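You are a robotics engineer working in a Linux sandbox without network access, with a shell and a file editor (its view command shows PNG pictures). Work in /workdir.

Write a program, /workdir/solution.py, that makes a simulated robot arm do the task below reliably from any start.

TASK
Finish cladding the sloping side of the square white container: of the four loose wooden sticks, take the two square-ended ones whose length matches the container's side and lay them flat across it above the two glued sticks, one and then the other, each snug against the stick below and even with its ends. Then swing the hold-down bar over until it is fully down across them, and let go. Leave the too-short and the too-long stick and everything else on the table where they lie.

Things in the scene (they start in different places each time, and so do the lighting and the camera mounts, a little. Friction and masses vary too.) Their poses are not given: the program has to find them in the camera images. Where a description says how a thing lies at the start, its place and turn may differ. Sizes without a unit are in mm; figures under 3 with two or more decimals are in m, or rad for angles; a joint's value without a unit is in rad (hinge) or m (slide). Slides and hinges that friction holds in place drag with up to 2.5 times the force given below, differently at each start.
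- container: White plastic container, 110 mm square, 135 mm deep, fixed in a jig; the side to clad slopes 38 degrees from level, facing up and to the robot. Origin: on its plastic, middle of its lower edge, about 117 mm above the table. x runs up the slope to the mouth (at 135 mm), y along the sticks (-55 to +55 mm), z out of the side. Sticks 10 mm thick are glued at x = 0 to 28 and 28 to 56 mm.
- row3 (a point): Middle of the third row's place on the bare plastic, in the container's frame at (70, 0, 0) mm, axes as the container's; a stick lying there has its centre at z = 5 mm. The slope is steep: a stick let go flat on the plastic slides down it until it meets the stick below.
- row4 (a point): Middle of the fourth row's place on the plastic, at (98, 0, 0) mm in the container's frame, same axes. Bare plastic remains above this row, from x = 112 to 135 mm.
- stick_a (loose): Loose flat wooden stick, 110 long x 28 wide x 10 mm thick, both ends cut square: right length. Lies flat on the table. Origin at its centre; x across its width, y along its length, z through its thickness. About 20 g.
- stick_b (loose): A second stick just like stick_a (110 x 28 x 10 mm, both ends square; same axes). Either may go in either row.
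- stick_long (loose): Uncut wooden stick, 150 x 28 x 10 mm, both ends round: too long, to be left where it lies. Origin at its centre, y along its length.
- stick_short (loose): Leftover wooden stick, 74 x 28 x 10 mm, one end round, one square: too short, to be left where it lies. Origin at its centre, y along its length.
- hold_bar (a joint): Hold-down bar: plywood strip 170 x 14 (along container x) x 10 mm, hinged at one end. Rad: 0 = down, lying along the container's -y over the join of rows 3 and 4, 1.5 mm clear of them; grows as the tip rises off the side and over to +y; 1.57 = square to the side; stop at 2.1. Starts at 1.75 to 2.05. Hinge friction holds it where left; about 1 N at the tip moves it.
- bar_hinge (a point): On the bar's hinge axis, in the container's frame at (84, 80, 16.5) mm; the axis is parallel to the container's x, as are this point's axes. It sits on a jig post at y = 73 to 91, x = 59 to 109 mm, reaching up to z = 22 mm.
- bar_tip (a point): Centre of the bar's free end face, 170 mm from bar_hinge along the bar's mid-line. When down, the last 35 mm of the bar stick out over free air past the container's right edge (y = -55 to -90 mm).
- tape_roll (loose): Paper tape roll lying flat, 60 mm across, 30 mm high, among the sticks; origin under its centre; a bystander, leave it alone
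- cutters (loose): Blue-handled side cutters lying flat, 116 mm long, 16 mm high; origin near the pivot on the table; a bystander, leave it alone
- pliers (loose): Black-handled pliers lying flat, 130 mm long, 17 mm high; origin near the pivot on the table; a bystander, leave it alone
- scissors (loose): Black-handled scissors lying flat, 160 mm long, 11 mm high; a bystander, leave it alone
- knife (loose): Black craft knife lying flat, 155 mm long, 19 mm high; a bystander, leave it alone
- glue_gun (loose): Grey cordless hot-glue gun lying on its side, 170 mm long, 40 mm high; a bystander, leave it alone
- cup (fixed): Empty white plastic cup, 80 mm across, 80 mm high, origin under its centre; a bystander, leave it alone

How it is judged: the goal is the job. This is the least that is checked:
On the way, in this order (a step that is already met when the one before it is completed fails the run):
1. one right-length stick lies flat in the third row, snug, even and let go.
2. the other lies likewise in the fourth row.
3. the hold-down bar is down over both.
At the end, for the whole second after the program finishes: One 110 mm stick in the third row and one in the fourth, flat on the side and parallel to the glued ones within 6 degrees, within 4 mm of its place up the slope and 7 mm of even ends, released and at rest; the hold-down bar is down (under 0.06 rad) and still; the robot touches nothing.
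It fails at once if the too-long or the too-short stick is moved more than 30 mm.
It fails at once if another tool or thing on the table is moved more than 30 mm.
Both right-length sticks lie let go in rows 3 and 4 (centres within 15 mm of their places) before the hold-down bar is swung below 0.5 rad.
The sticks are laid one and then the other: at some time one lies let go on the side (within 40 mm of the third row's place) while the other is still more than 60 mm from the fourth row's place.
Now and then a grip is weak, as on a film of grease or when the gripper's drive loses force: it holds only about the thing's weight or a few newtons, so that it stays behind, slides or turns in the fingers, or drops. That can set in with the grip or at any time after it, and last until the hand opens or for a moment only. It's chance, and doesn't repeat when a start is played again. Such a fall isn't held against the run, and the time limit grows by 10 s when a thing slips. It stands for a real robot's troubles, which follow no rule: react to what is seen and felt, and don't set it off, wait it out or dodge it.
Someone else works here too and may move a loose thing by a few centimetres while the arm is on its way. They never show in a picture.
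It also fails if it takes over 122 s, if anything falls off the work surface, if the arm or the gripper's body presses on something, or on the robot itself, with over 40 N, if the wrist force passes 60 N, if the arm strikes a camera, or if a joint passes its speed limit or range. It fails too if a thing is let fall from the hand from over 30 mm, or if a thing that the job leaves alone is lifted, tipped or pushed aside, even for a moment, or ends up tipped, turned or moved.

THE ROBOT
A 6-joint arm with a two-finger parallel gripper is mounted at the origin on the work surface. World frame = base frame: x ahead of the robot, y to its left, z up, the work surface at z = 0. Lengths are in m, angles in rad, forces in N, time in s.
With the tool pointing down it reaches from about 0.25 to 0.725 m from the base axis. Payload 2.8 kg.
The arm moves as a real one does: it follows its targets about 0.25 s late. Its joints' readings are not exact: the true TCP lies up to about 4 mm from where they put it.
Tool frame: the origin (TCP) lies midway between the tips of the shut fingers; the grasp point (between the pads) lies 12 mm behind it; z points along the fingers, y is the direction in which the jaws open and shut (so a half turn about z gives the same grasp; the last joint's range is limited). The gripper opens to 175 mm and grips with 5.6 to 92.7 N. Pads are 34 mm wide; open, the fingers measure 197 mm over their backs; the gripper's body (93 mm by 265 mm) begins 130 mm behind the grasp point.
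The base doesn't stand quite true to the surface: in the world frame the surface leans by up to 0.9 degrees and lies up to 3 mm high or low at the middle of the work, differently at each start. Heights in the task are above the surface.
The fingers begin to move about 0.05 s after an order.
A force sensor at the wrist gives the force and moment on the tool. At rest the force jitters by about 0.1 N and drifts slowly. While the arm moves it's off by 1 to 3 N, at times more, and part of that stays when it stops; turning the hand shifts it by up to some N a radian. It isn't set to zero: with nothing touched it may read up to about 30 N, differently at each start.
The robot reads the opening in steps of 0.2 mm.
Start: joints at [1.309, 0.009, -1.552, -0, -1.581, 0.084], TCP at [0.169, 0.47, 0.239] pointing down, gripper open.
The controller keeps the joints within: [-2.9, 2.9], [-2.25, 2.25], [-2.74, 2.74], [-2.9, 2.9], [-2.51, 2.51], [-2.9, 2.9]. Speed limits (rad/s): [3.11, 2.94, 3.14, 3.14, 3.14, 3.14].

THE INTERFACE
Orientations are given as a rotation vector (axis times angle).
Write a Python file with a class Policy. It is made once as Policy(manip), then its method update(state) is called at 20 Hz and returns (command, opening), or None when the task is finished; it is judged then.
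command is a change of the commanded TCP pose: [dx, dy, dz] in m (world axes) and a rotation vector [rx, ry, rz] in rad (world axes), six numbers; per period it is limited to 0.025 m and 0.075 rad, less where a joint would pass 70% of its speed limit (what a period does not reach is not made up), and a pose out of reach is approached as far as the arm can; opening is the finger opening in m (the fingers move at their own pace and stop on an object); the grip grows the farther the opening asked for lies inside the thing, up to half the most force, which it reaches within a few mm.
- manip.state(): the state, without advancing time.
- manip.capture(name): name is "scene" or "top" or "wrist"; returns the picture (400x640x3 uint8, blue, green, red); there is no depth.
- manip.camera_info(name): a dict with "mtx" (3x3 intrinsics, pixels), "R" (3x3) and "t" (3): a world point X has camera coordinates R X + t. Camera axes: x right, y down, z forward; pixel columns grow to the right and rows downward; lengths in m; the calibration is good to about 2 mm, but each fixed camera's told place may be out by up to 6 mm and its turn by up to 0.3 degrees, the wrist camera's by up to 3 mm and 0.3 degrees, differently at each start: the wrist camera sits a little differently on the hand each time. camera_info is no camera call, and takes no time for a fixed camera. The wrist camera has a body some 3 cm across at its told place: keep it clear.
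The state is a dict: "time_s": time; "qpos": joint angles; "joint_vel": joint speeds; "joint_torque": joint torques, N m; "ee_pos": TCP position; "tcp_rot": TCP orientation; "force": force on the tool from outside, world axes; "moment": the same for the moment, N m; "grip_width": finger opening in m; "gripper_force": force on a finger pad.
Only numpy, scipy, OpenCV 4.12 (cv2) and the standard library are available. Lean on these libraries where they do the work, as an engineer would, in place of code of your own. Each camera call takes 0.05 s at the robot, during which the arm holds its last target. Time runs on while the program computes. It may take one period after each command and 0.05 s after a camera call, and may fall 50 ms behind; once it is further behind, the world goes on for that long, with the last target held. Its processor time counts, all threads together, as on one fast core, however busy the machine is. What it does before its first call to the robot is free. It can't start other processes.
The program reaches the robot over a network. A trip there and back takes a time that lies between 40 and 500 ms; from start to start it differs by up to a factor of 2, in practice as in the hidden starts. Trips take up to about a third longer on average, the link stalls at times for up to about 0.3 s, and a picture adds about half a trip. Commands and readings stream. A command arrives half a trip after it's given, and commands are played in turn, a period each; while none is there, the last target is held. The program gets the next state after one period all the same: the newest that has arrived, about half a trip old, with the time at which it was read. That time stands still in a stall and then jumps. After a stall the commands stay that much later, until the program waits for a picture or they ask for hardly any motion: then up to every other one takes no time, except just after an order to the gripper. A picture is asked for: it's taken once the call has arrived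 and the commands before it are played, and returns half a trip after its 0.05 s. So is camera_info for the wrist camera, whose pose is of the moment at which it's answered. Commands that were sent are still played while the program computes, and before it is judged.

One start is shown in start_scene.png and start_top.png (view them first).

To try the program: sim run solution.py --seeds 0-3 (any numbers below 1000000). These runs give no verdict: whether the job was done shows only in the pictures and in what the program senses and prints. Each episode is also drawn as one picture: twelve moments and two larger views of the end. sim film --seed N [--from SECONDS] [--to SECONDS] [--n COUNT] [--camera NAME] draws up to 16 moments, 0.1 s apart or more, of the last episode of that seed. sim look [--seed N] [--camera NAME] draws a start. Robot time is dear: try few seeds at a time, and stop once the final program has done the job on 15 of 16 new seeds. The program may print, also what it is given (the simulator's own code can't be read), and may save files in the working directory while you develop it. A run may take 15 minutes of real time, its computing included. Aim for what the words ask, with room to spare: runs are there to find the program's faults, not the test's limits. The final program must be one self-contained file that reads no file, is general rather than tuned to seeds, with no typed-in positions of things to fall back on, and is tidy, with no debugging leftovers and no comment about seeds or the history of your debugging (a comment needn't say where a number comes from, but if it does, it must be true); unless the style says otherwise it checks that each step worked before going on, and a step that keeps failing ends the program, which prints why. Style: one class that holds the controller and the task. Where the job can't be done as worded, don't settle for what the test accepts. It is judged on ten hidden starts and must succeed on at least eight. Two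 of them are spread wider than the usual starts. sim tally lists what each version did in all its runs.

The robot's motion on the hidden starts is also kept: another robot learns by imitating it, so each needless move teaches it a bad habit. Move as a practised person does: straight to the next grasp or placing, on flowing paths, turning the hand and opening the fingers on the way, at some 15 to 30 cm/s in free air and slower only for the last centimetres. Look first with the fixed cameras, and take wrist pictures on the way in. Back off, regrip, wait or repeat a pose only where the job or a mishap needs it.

View /workdir/start_scene.png

View /workdir/start_top.png

```bash
cd /workdir; ls -la; sim --help; for c in run look film tally; do sim $c --help; done; nproc; python3 -c "import cv2,scipy,numpy;print(cv2.__version__,scipy.__version__,numpy.__version__)"
```

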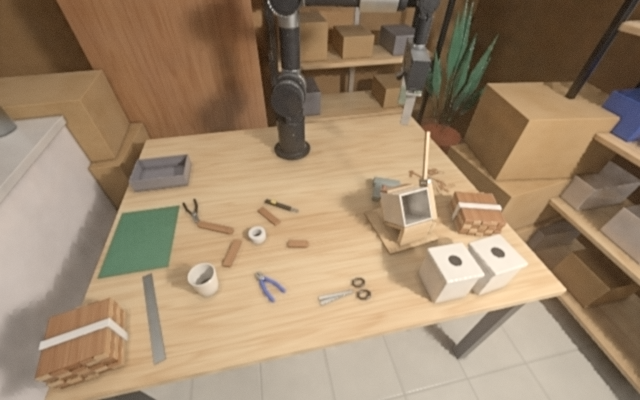

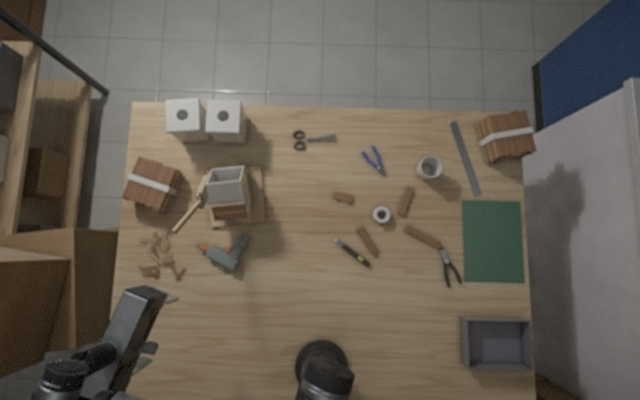

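```text
total 644
drwxr-xr-x  3 agent agent   4096 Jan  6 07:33 .
drwxr-xr-x 23 root  root    4096 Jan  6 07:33 ..
drwxr-xr-x  2 agent agent   4096 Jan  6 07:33 pics
-rw-r--r--  1 agent agent 328028 Jan  1  1970 start_scene.png
-rw-r--r--  1 agent agent 314668 Jan  1  1970 start_top.png
usage: sim [-h] {run,look,film,tally} ...

positional arguments:
  {run,look,film,tally}

options:
  -h, --help            show this help message and exit
usage: sim run [-h] [--seeds SEEDS] [--film] program

positional arguments:
  program

options:
  -h, --help     show this help message and exit
  --seeds SEEDS
  --film
usage: sim look [-h] [--seed SEED] [--camera CAMERA]

options:
  -h, --help       show this help message and exit
  --seed SEED
  --camera CAMERA
usage: sim film [-h] [--seed SEED] [--from START] [--to STOP] [--n N]
                [--camera CAMERA]

options:
  -h, --help       show this help message and exit
  --seed SEED
  --from START
  --to STOP
  --n N
  --camera CAMERA
usage: sim tally [-h] [program]

positional arguments:
  program

options:
  -h, --help  show this help message and exit
4
4.12.0 1.16.1 2.3.5
```

```bash
cd /workdir; mkdir -p d; cat > probe.py <<'E'
import numpy as np, cv2, pickle, time, os
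class Policy:
    def __init__(s,m):
        s.m=m
        d={}
        print(m.state())
        for n in ('top','scene','wrist'):
            d[n]=(m.capture(n),m.camera_info(n)); print(n,d[n][1], m.state()['time_s'])
        d['state']=m.state()
        k=len(os.listdir('/workdir/d'))
        pickle.dump(d,open(f'/workdir/d/p{k}.pkl','wb'))
    def update(s,st): return None
E
sim run probe.py --seeds 0-1; ls d pics; sim look --seed 2 --camera top
```

```bash
cd /workdir; python3 -c "
import cv2
a=cv2.imread('start_top.png');b=cv2.imread('start_scene.png')
cv2.imwrite('/tmp/a.png',np:=cv2.resize(a[90:310,140:500],None,fx=4,fy=4,interpolation=cv2.INTER_CUBIC))
cv2.imwrite('/tmp/b.png',cv2.resize(b[110:330,170:530],None,fx=4,fy=4,interpolation=cv2.INTER_CUBIC))"
```

View /tmp/a.png

View /tmp/b.png

```text
seed 0: ran (2.69 s)
  peaks (forces smoothed over 0.04 s; joint_speed as a share of its limit): {'wrist_N': 0.02, 'joint_speed': 0.0}
  printed:
    {'time_s': 0.0, 'qpos': array([ 1.30859266e+00,  8.92261060e-03, -1.55298668e+00,  1.13866295e-04,
           -1.58089576e+00,  8.35805491e-02]), 'joint_vel': array([ 0.00175212, -0.00119301, -0.00330591, -0.00116885, -0.00326114,
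           -0.00014868]), 'joint_torque': array([-1.58071443e-02, -3.40444623e+01,  2.56286925e+01, -1.20466649e+00,
           -3.22396720e-02,  3.00098504e-03]), 'ee_pos': array([0.16935159, 0.47008178, 0.23791217]), 'tcp_rot': array([ 2.56991602e+00,  1.80576809e+00, -1.57572228e-03]), 'force': array([  4.16256335,   8.11112826, -13.59319985]), 'moment': array([ 0.19825598, -0.24985686, -0.08765929]), 'gripper_force': 0.0, 'grip_width': 0.174902}
    top {'mtx': array([[367.54355016,   0.        , 319.3922331 ],
           [  0.        , 367.54355016, 195.84666228],
           [  0.        ,   0.        ,   1.        ]]), 'R': array([[-0.00732193, -0.99995239, -0.00644959],
           [-0.98934999,  0.00818164, -0.14532605],
           [ 0.1453719 ,  0.00531683, -0.9893628 ]]), 't': array([0.010798  , 0.59403059, 1.25078876])} 0.2667
    scene {'mtx': array([[285.90984689,   0.        , 318.60068415],
           [  0.        , 285.90984689, 200.89882599],
           [  0.        ,   0.        ,   1.        ]]), 'R': array([[ 0.1966411 ,  0.98038589,  0.01325815],
           [ 0.68747742, -0.12822446, -0.71479598],
           [-0.69907588,  0.14967295, -0.69920736]]), 't': array([-0.13253412, -0.24655788,  1.47388442])} 0.675
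    wrist {'mtx': array([[384.51090731,   0.        , 321.29885575],
           [  0.        , 384.51090731, 196.26084669],
           [  0.        ,   0.        ,   1.        ]]), 'R': array([[ 9.41048778e-01, -3.38270281e-01,  6.43857055e-04],
           [-3.28839175e-01, -9.14362334e-01,  2.36233609e-01],
           [-7.93220906e-02, -2.22519075e-01, -9.71696078e-01]]), 't': array([0.0157351 , 0.45321867, 0.60432331])} 1.2833
seed 1: ran (2.63 s)
  peaks (forces smoothed over 0.04 s; joint_speed as a share of its limit): {'wrist_N': 0.03, 'joint_speed': 0.0}
  printed:
    {'time_s': 0.0, 'qpos': array([ 1.30860716e+00,  8.92315137e-03, -1.55233742e+00,  1.09009730e-04,
           -1.58090113e+00,  8.36046360e-02]), 'joint_vel': array([-0.00055915,  0.00073996, -0.00262767, -0.00017445,  0.00511376,
            0.00281572]), 'joint_torque': array([-3.29894296e-01, -3.34489702e+01,  3.14523201e+01, -1.59035573e+00,
            3.41593492e-02,  7.09651324e-03]), 'ee_pos': array([0.16941382, 0.47033387, 0.23823347]), 'tcp_rot': array([ 2.57025941e+00,  1.80599094e+00, -7.95625808e-04]), 'force': array([ 1.23845984, -7.65366086, -3.50306122]), 'moment': array([-0.07915328,  0.03311149, -0.09022212]), 'gripper_force': 0.0, 'grip_width': 0.174902}
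    top {'mtx': array([[367.54355016,   0.        , 319.3922331 ],
           [  0.        , 367.54355016, 195.84666228],
           [  0.        ,   0.        ,   1.        ]]), 'R': array([[-1.99976845e-02, -9.99796242e-01, -2.75091116e-03],
           [-9.89648512e-01,  2.01856570e-02, -1.42085755e-01],
           [ 1.42112333e-01, -1.18950967e-04, -9.89850529e-01]]), 't': array([0.03380619, 0.59116612, 1.27312499])} 0.2583
    scene {'mtx': array([[285.90984689,   0.        , 318.60068415],
           [  0.        , 285.90984689, 200.89882599],
           [  0.        ,   0.        ,   1.        ]]), 'R': array([[ 0.23646179,  0.97163237,  0.00404614],
           [ 0.65137856, -0.15543041, -0.74266235],
           [-0.72096588,  0.17824683, -0.66965384]]), 't': array([-0.16412243, -0.22781219,  1.45827665])} 0.6167
    wrist {'mtx': array([[384.51090731,   0.        , 321.29885575],
           [  0.        , 384.51090731, 196.26084669],
           [  0.        ,   0.        ,   1.        ]]), 'R': array([[ 9.41050453e-01, -3.38265747e-01,  5.74360705e-04],
           [-3.28881914e-01, -9.14544953e-01,  2.35465956e-01],
           [-7.91247886e-02, -2.21774241e-01, -9.71882428e-01]]), 't': array([0.0157796 , 0.45370687, 0.60444546])} 1.2333
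2 run
d:
p0.pkl
p1.pkl

pics:
picture: /workdir/pics/look_1.png
```

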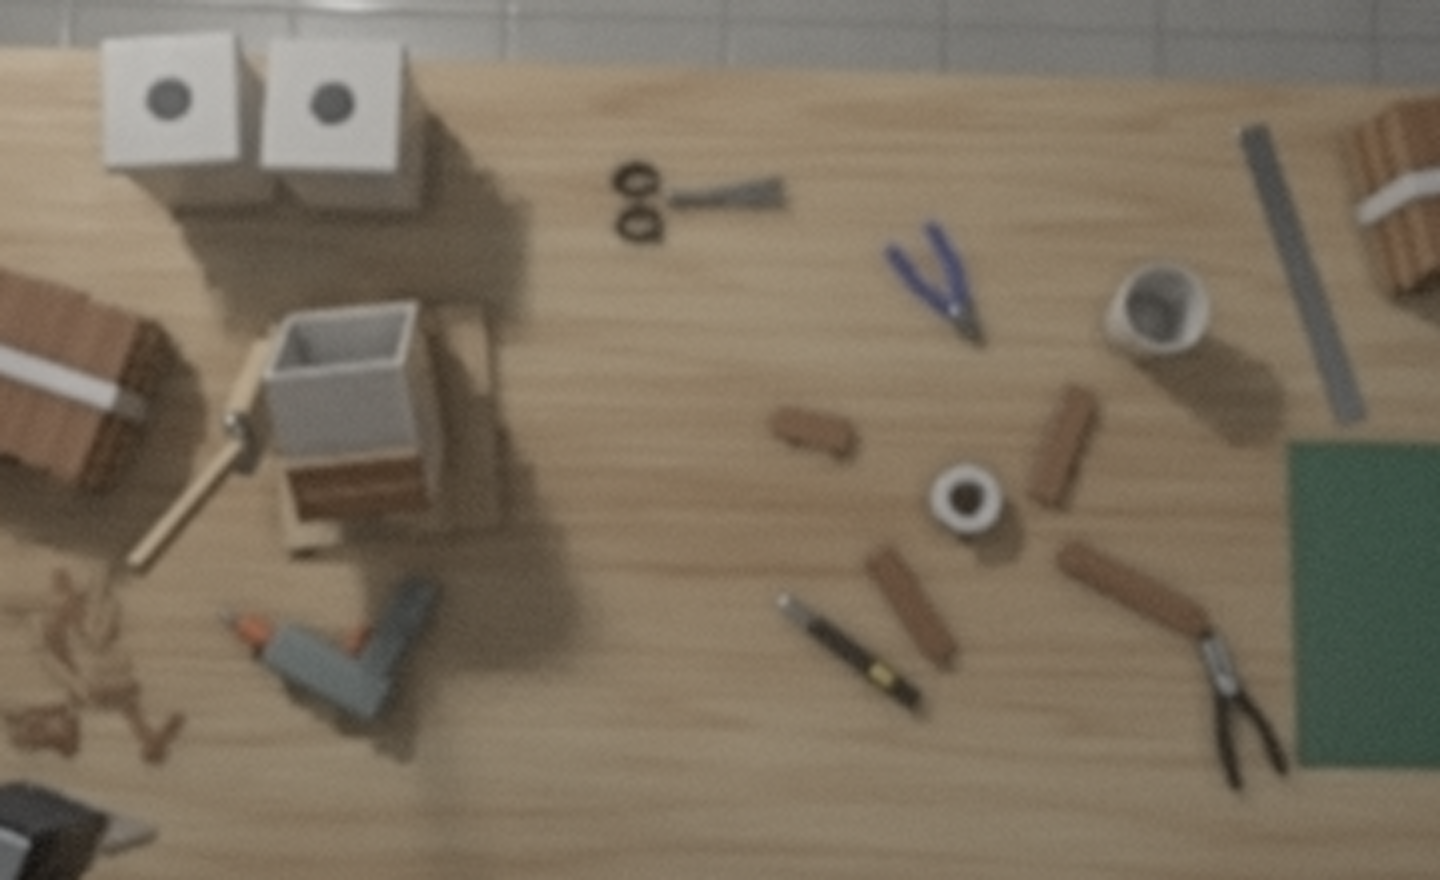

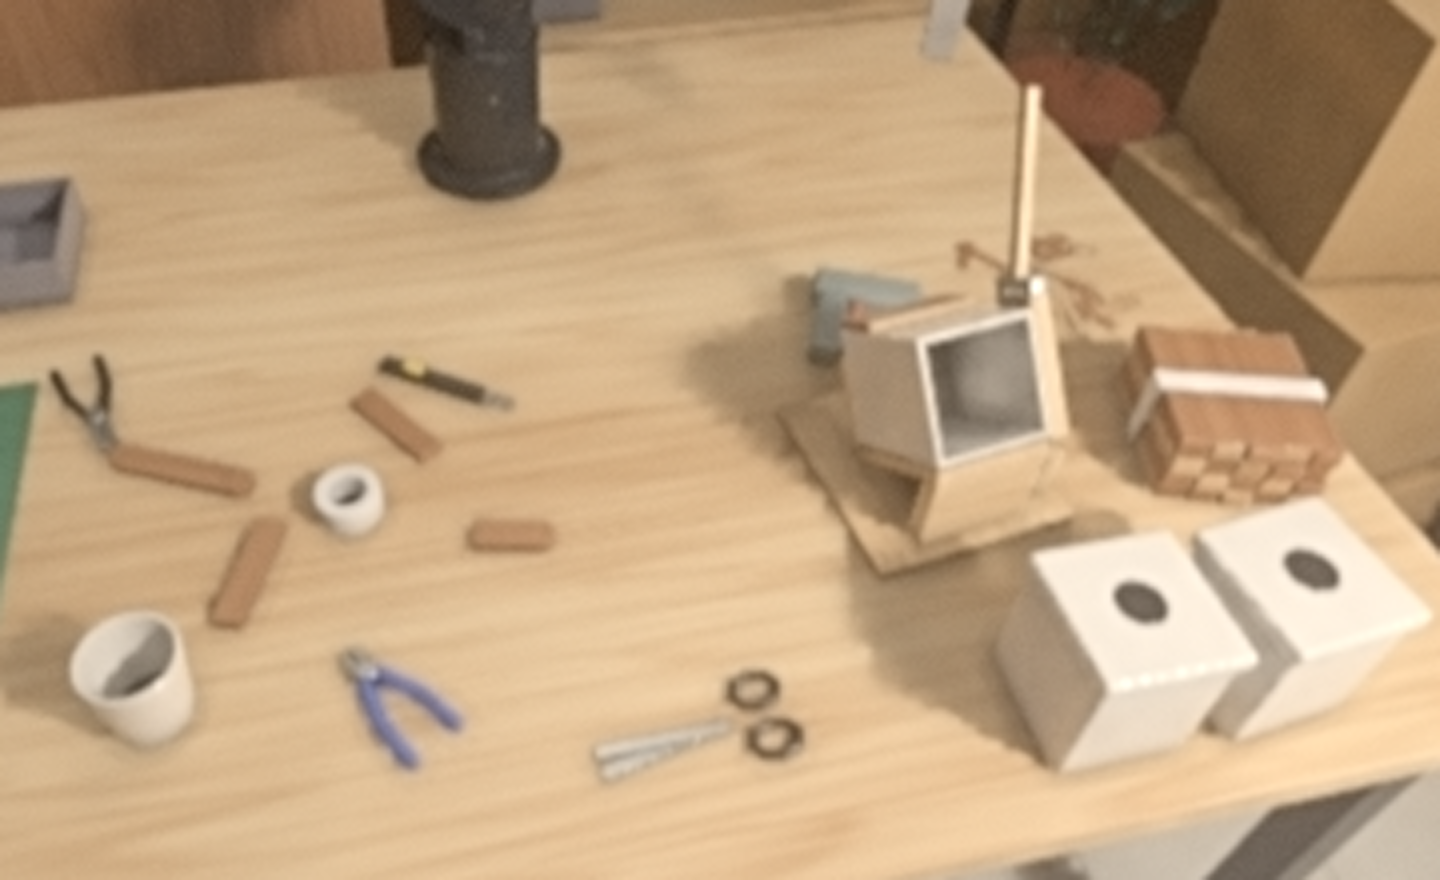

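```bash
cd /workdir; sed -i 's/; print(n,d\[n\]\[1\], m.state()\[.time_s.\])//; s/print(m.state())/pass/' probe.py; sim run probe.py --seeds 2-11 | grep seed; python3 -c "
import cv2,pickle,numpy as np
D=[pickle.load(open(f'd/p{k}.pkl','rb')) for k in range(12)]
ims=[cv2.resize(d['top'][0][80:340,110:540],None,fx=1.5,fy=1.5,interpolation=cv2.INTER_CUBIC) for d in D]
cv2.imwrite('/tmp/a.png',np.vstack([np.hstack(ims[i:i+3]) for i in range(0,12,3)]))
cv2.imwrite('/tmp/b.png',np.vstack([np.hstack([d['wrist'][0] for d in D[i:i+2]]) for i in (0,2)]))
from scipy.spatial.transform import Rotation as Ro
for d in D:
  s=d['state'];c=d['wrist'][1];R=Ro.from_rotvec(s['tcp_rot']).as_matrix()
  print(R.T@(-c['R'].T@c['t']-s['ee_pos']), Ro.from_matrix(R.T@c['R'].T).as_euler('xyz',True), s['time_s'],s['ee_pos'])
"
```

View /tmp/a.png

View /tmp/b.png

```text
seed 2: ran (2.77 s)
seed 3: ran (3.07 s)
seed 4: ran (2.58 s)
seed 5: ran (3.2 s)
seed 6: ran (3.23 s)
seed 7: ran (3.12 s)
seed 8: ran (2.83 s)
seed 9: ran (2.72 s)
seed 10: ran (2.53 s)
seed 11: ran (2.74 s)
[ 0.08319315 -0.01645768 -0.24234539] [-1.35935082e+01  3.66193479e-02  8.99582194e+01] 1.2333 [0.16942678 0.47038016 0.23829906]
[ 0.08319085 -0.01645285 -0.24233756] [-1.35947442e+01  3.68230973e-02  8.99591716e+01] 1.2833 [0.16934756 0.47008204 0.23790671]
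[ 0.08318855 -0.01644726 -0.24235265] [-1.35934361e+01  3.75913595e-02  8.99596627e+01] 1.35 [0.16942631 0.47038574 0.23829184]
[ 0.08319108 -0.01646731 -0.24234209] [-1.35935777e+01  3.77247426e-02  8.99581163e+01] 1.175 [0.16934903 0.47007289 0.23790656]
[ 0.0831871  -0.01644899 -0.24233967] [-1.35943444e+01  3.74136221e-02  8.99589134e+01] 1.7583 [0.16934614 0.47008242 0.23790909]
[ 0.08319131 -0.01646295 -0.24234759] [-1.35934425e+01  3.76922278e-02  8.99582642e+01] 1.625 [0.16935758 0.47007113 0.23789958]
[ 0.08319327 -0.01645511 -0.24234444] [-1.35930321e+01  3.70805073e-02  8.99587536e+01] 1.7833 [0.16942345 0.47037974 0.23829608]
[ 0.08319112 -0.01645151 -0.24236011] [-1.35924771e+01  3.69640171e-02  8.99591142e+01] 1.3083 [0.16933914 0.47006819 0.23789942]
[ 0.08318849 -0.01645151 -0.24233557] [-1.35949718e+01  3.73627658e-02  8.99595299e+01] 1.4 [0.16934777 0.47007922 0.23791643]
[ 0.08318983 -0.01646539 -0.24235439] [-1.35926852e+01  3.74144500e-02  8.99582648e+01] 1.6667 [0.16935397 0.47007428 0.23789225]
[ 0.08319209 -0.01646054 -0.24236842] [-1.35910844e+01  3.72582794e-02  8.99585922e+01] 1.325 [0.16943315 0.47036682 0.23828188]
[ 0.08319253 -0.01645403 -0.24234244] [-1.35933676e+01  3.79767318e-02  8.99584279e+01] 1.1333 [0.16941926 0.47038406 0.23829793]
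```

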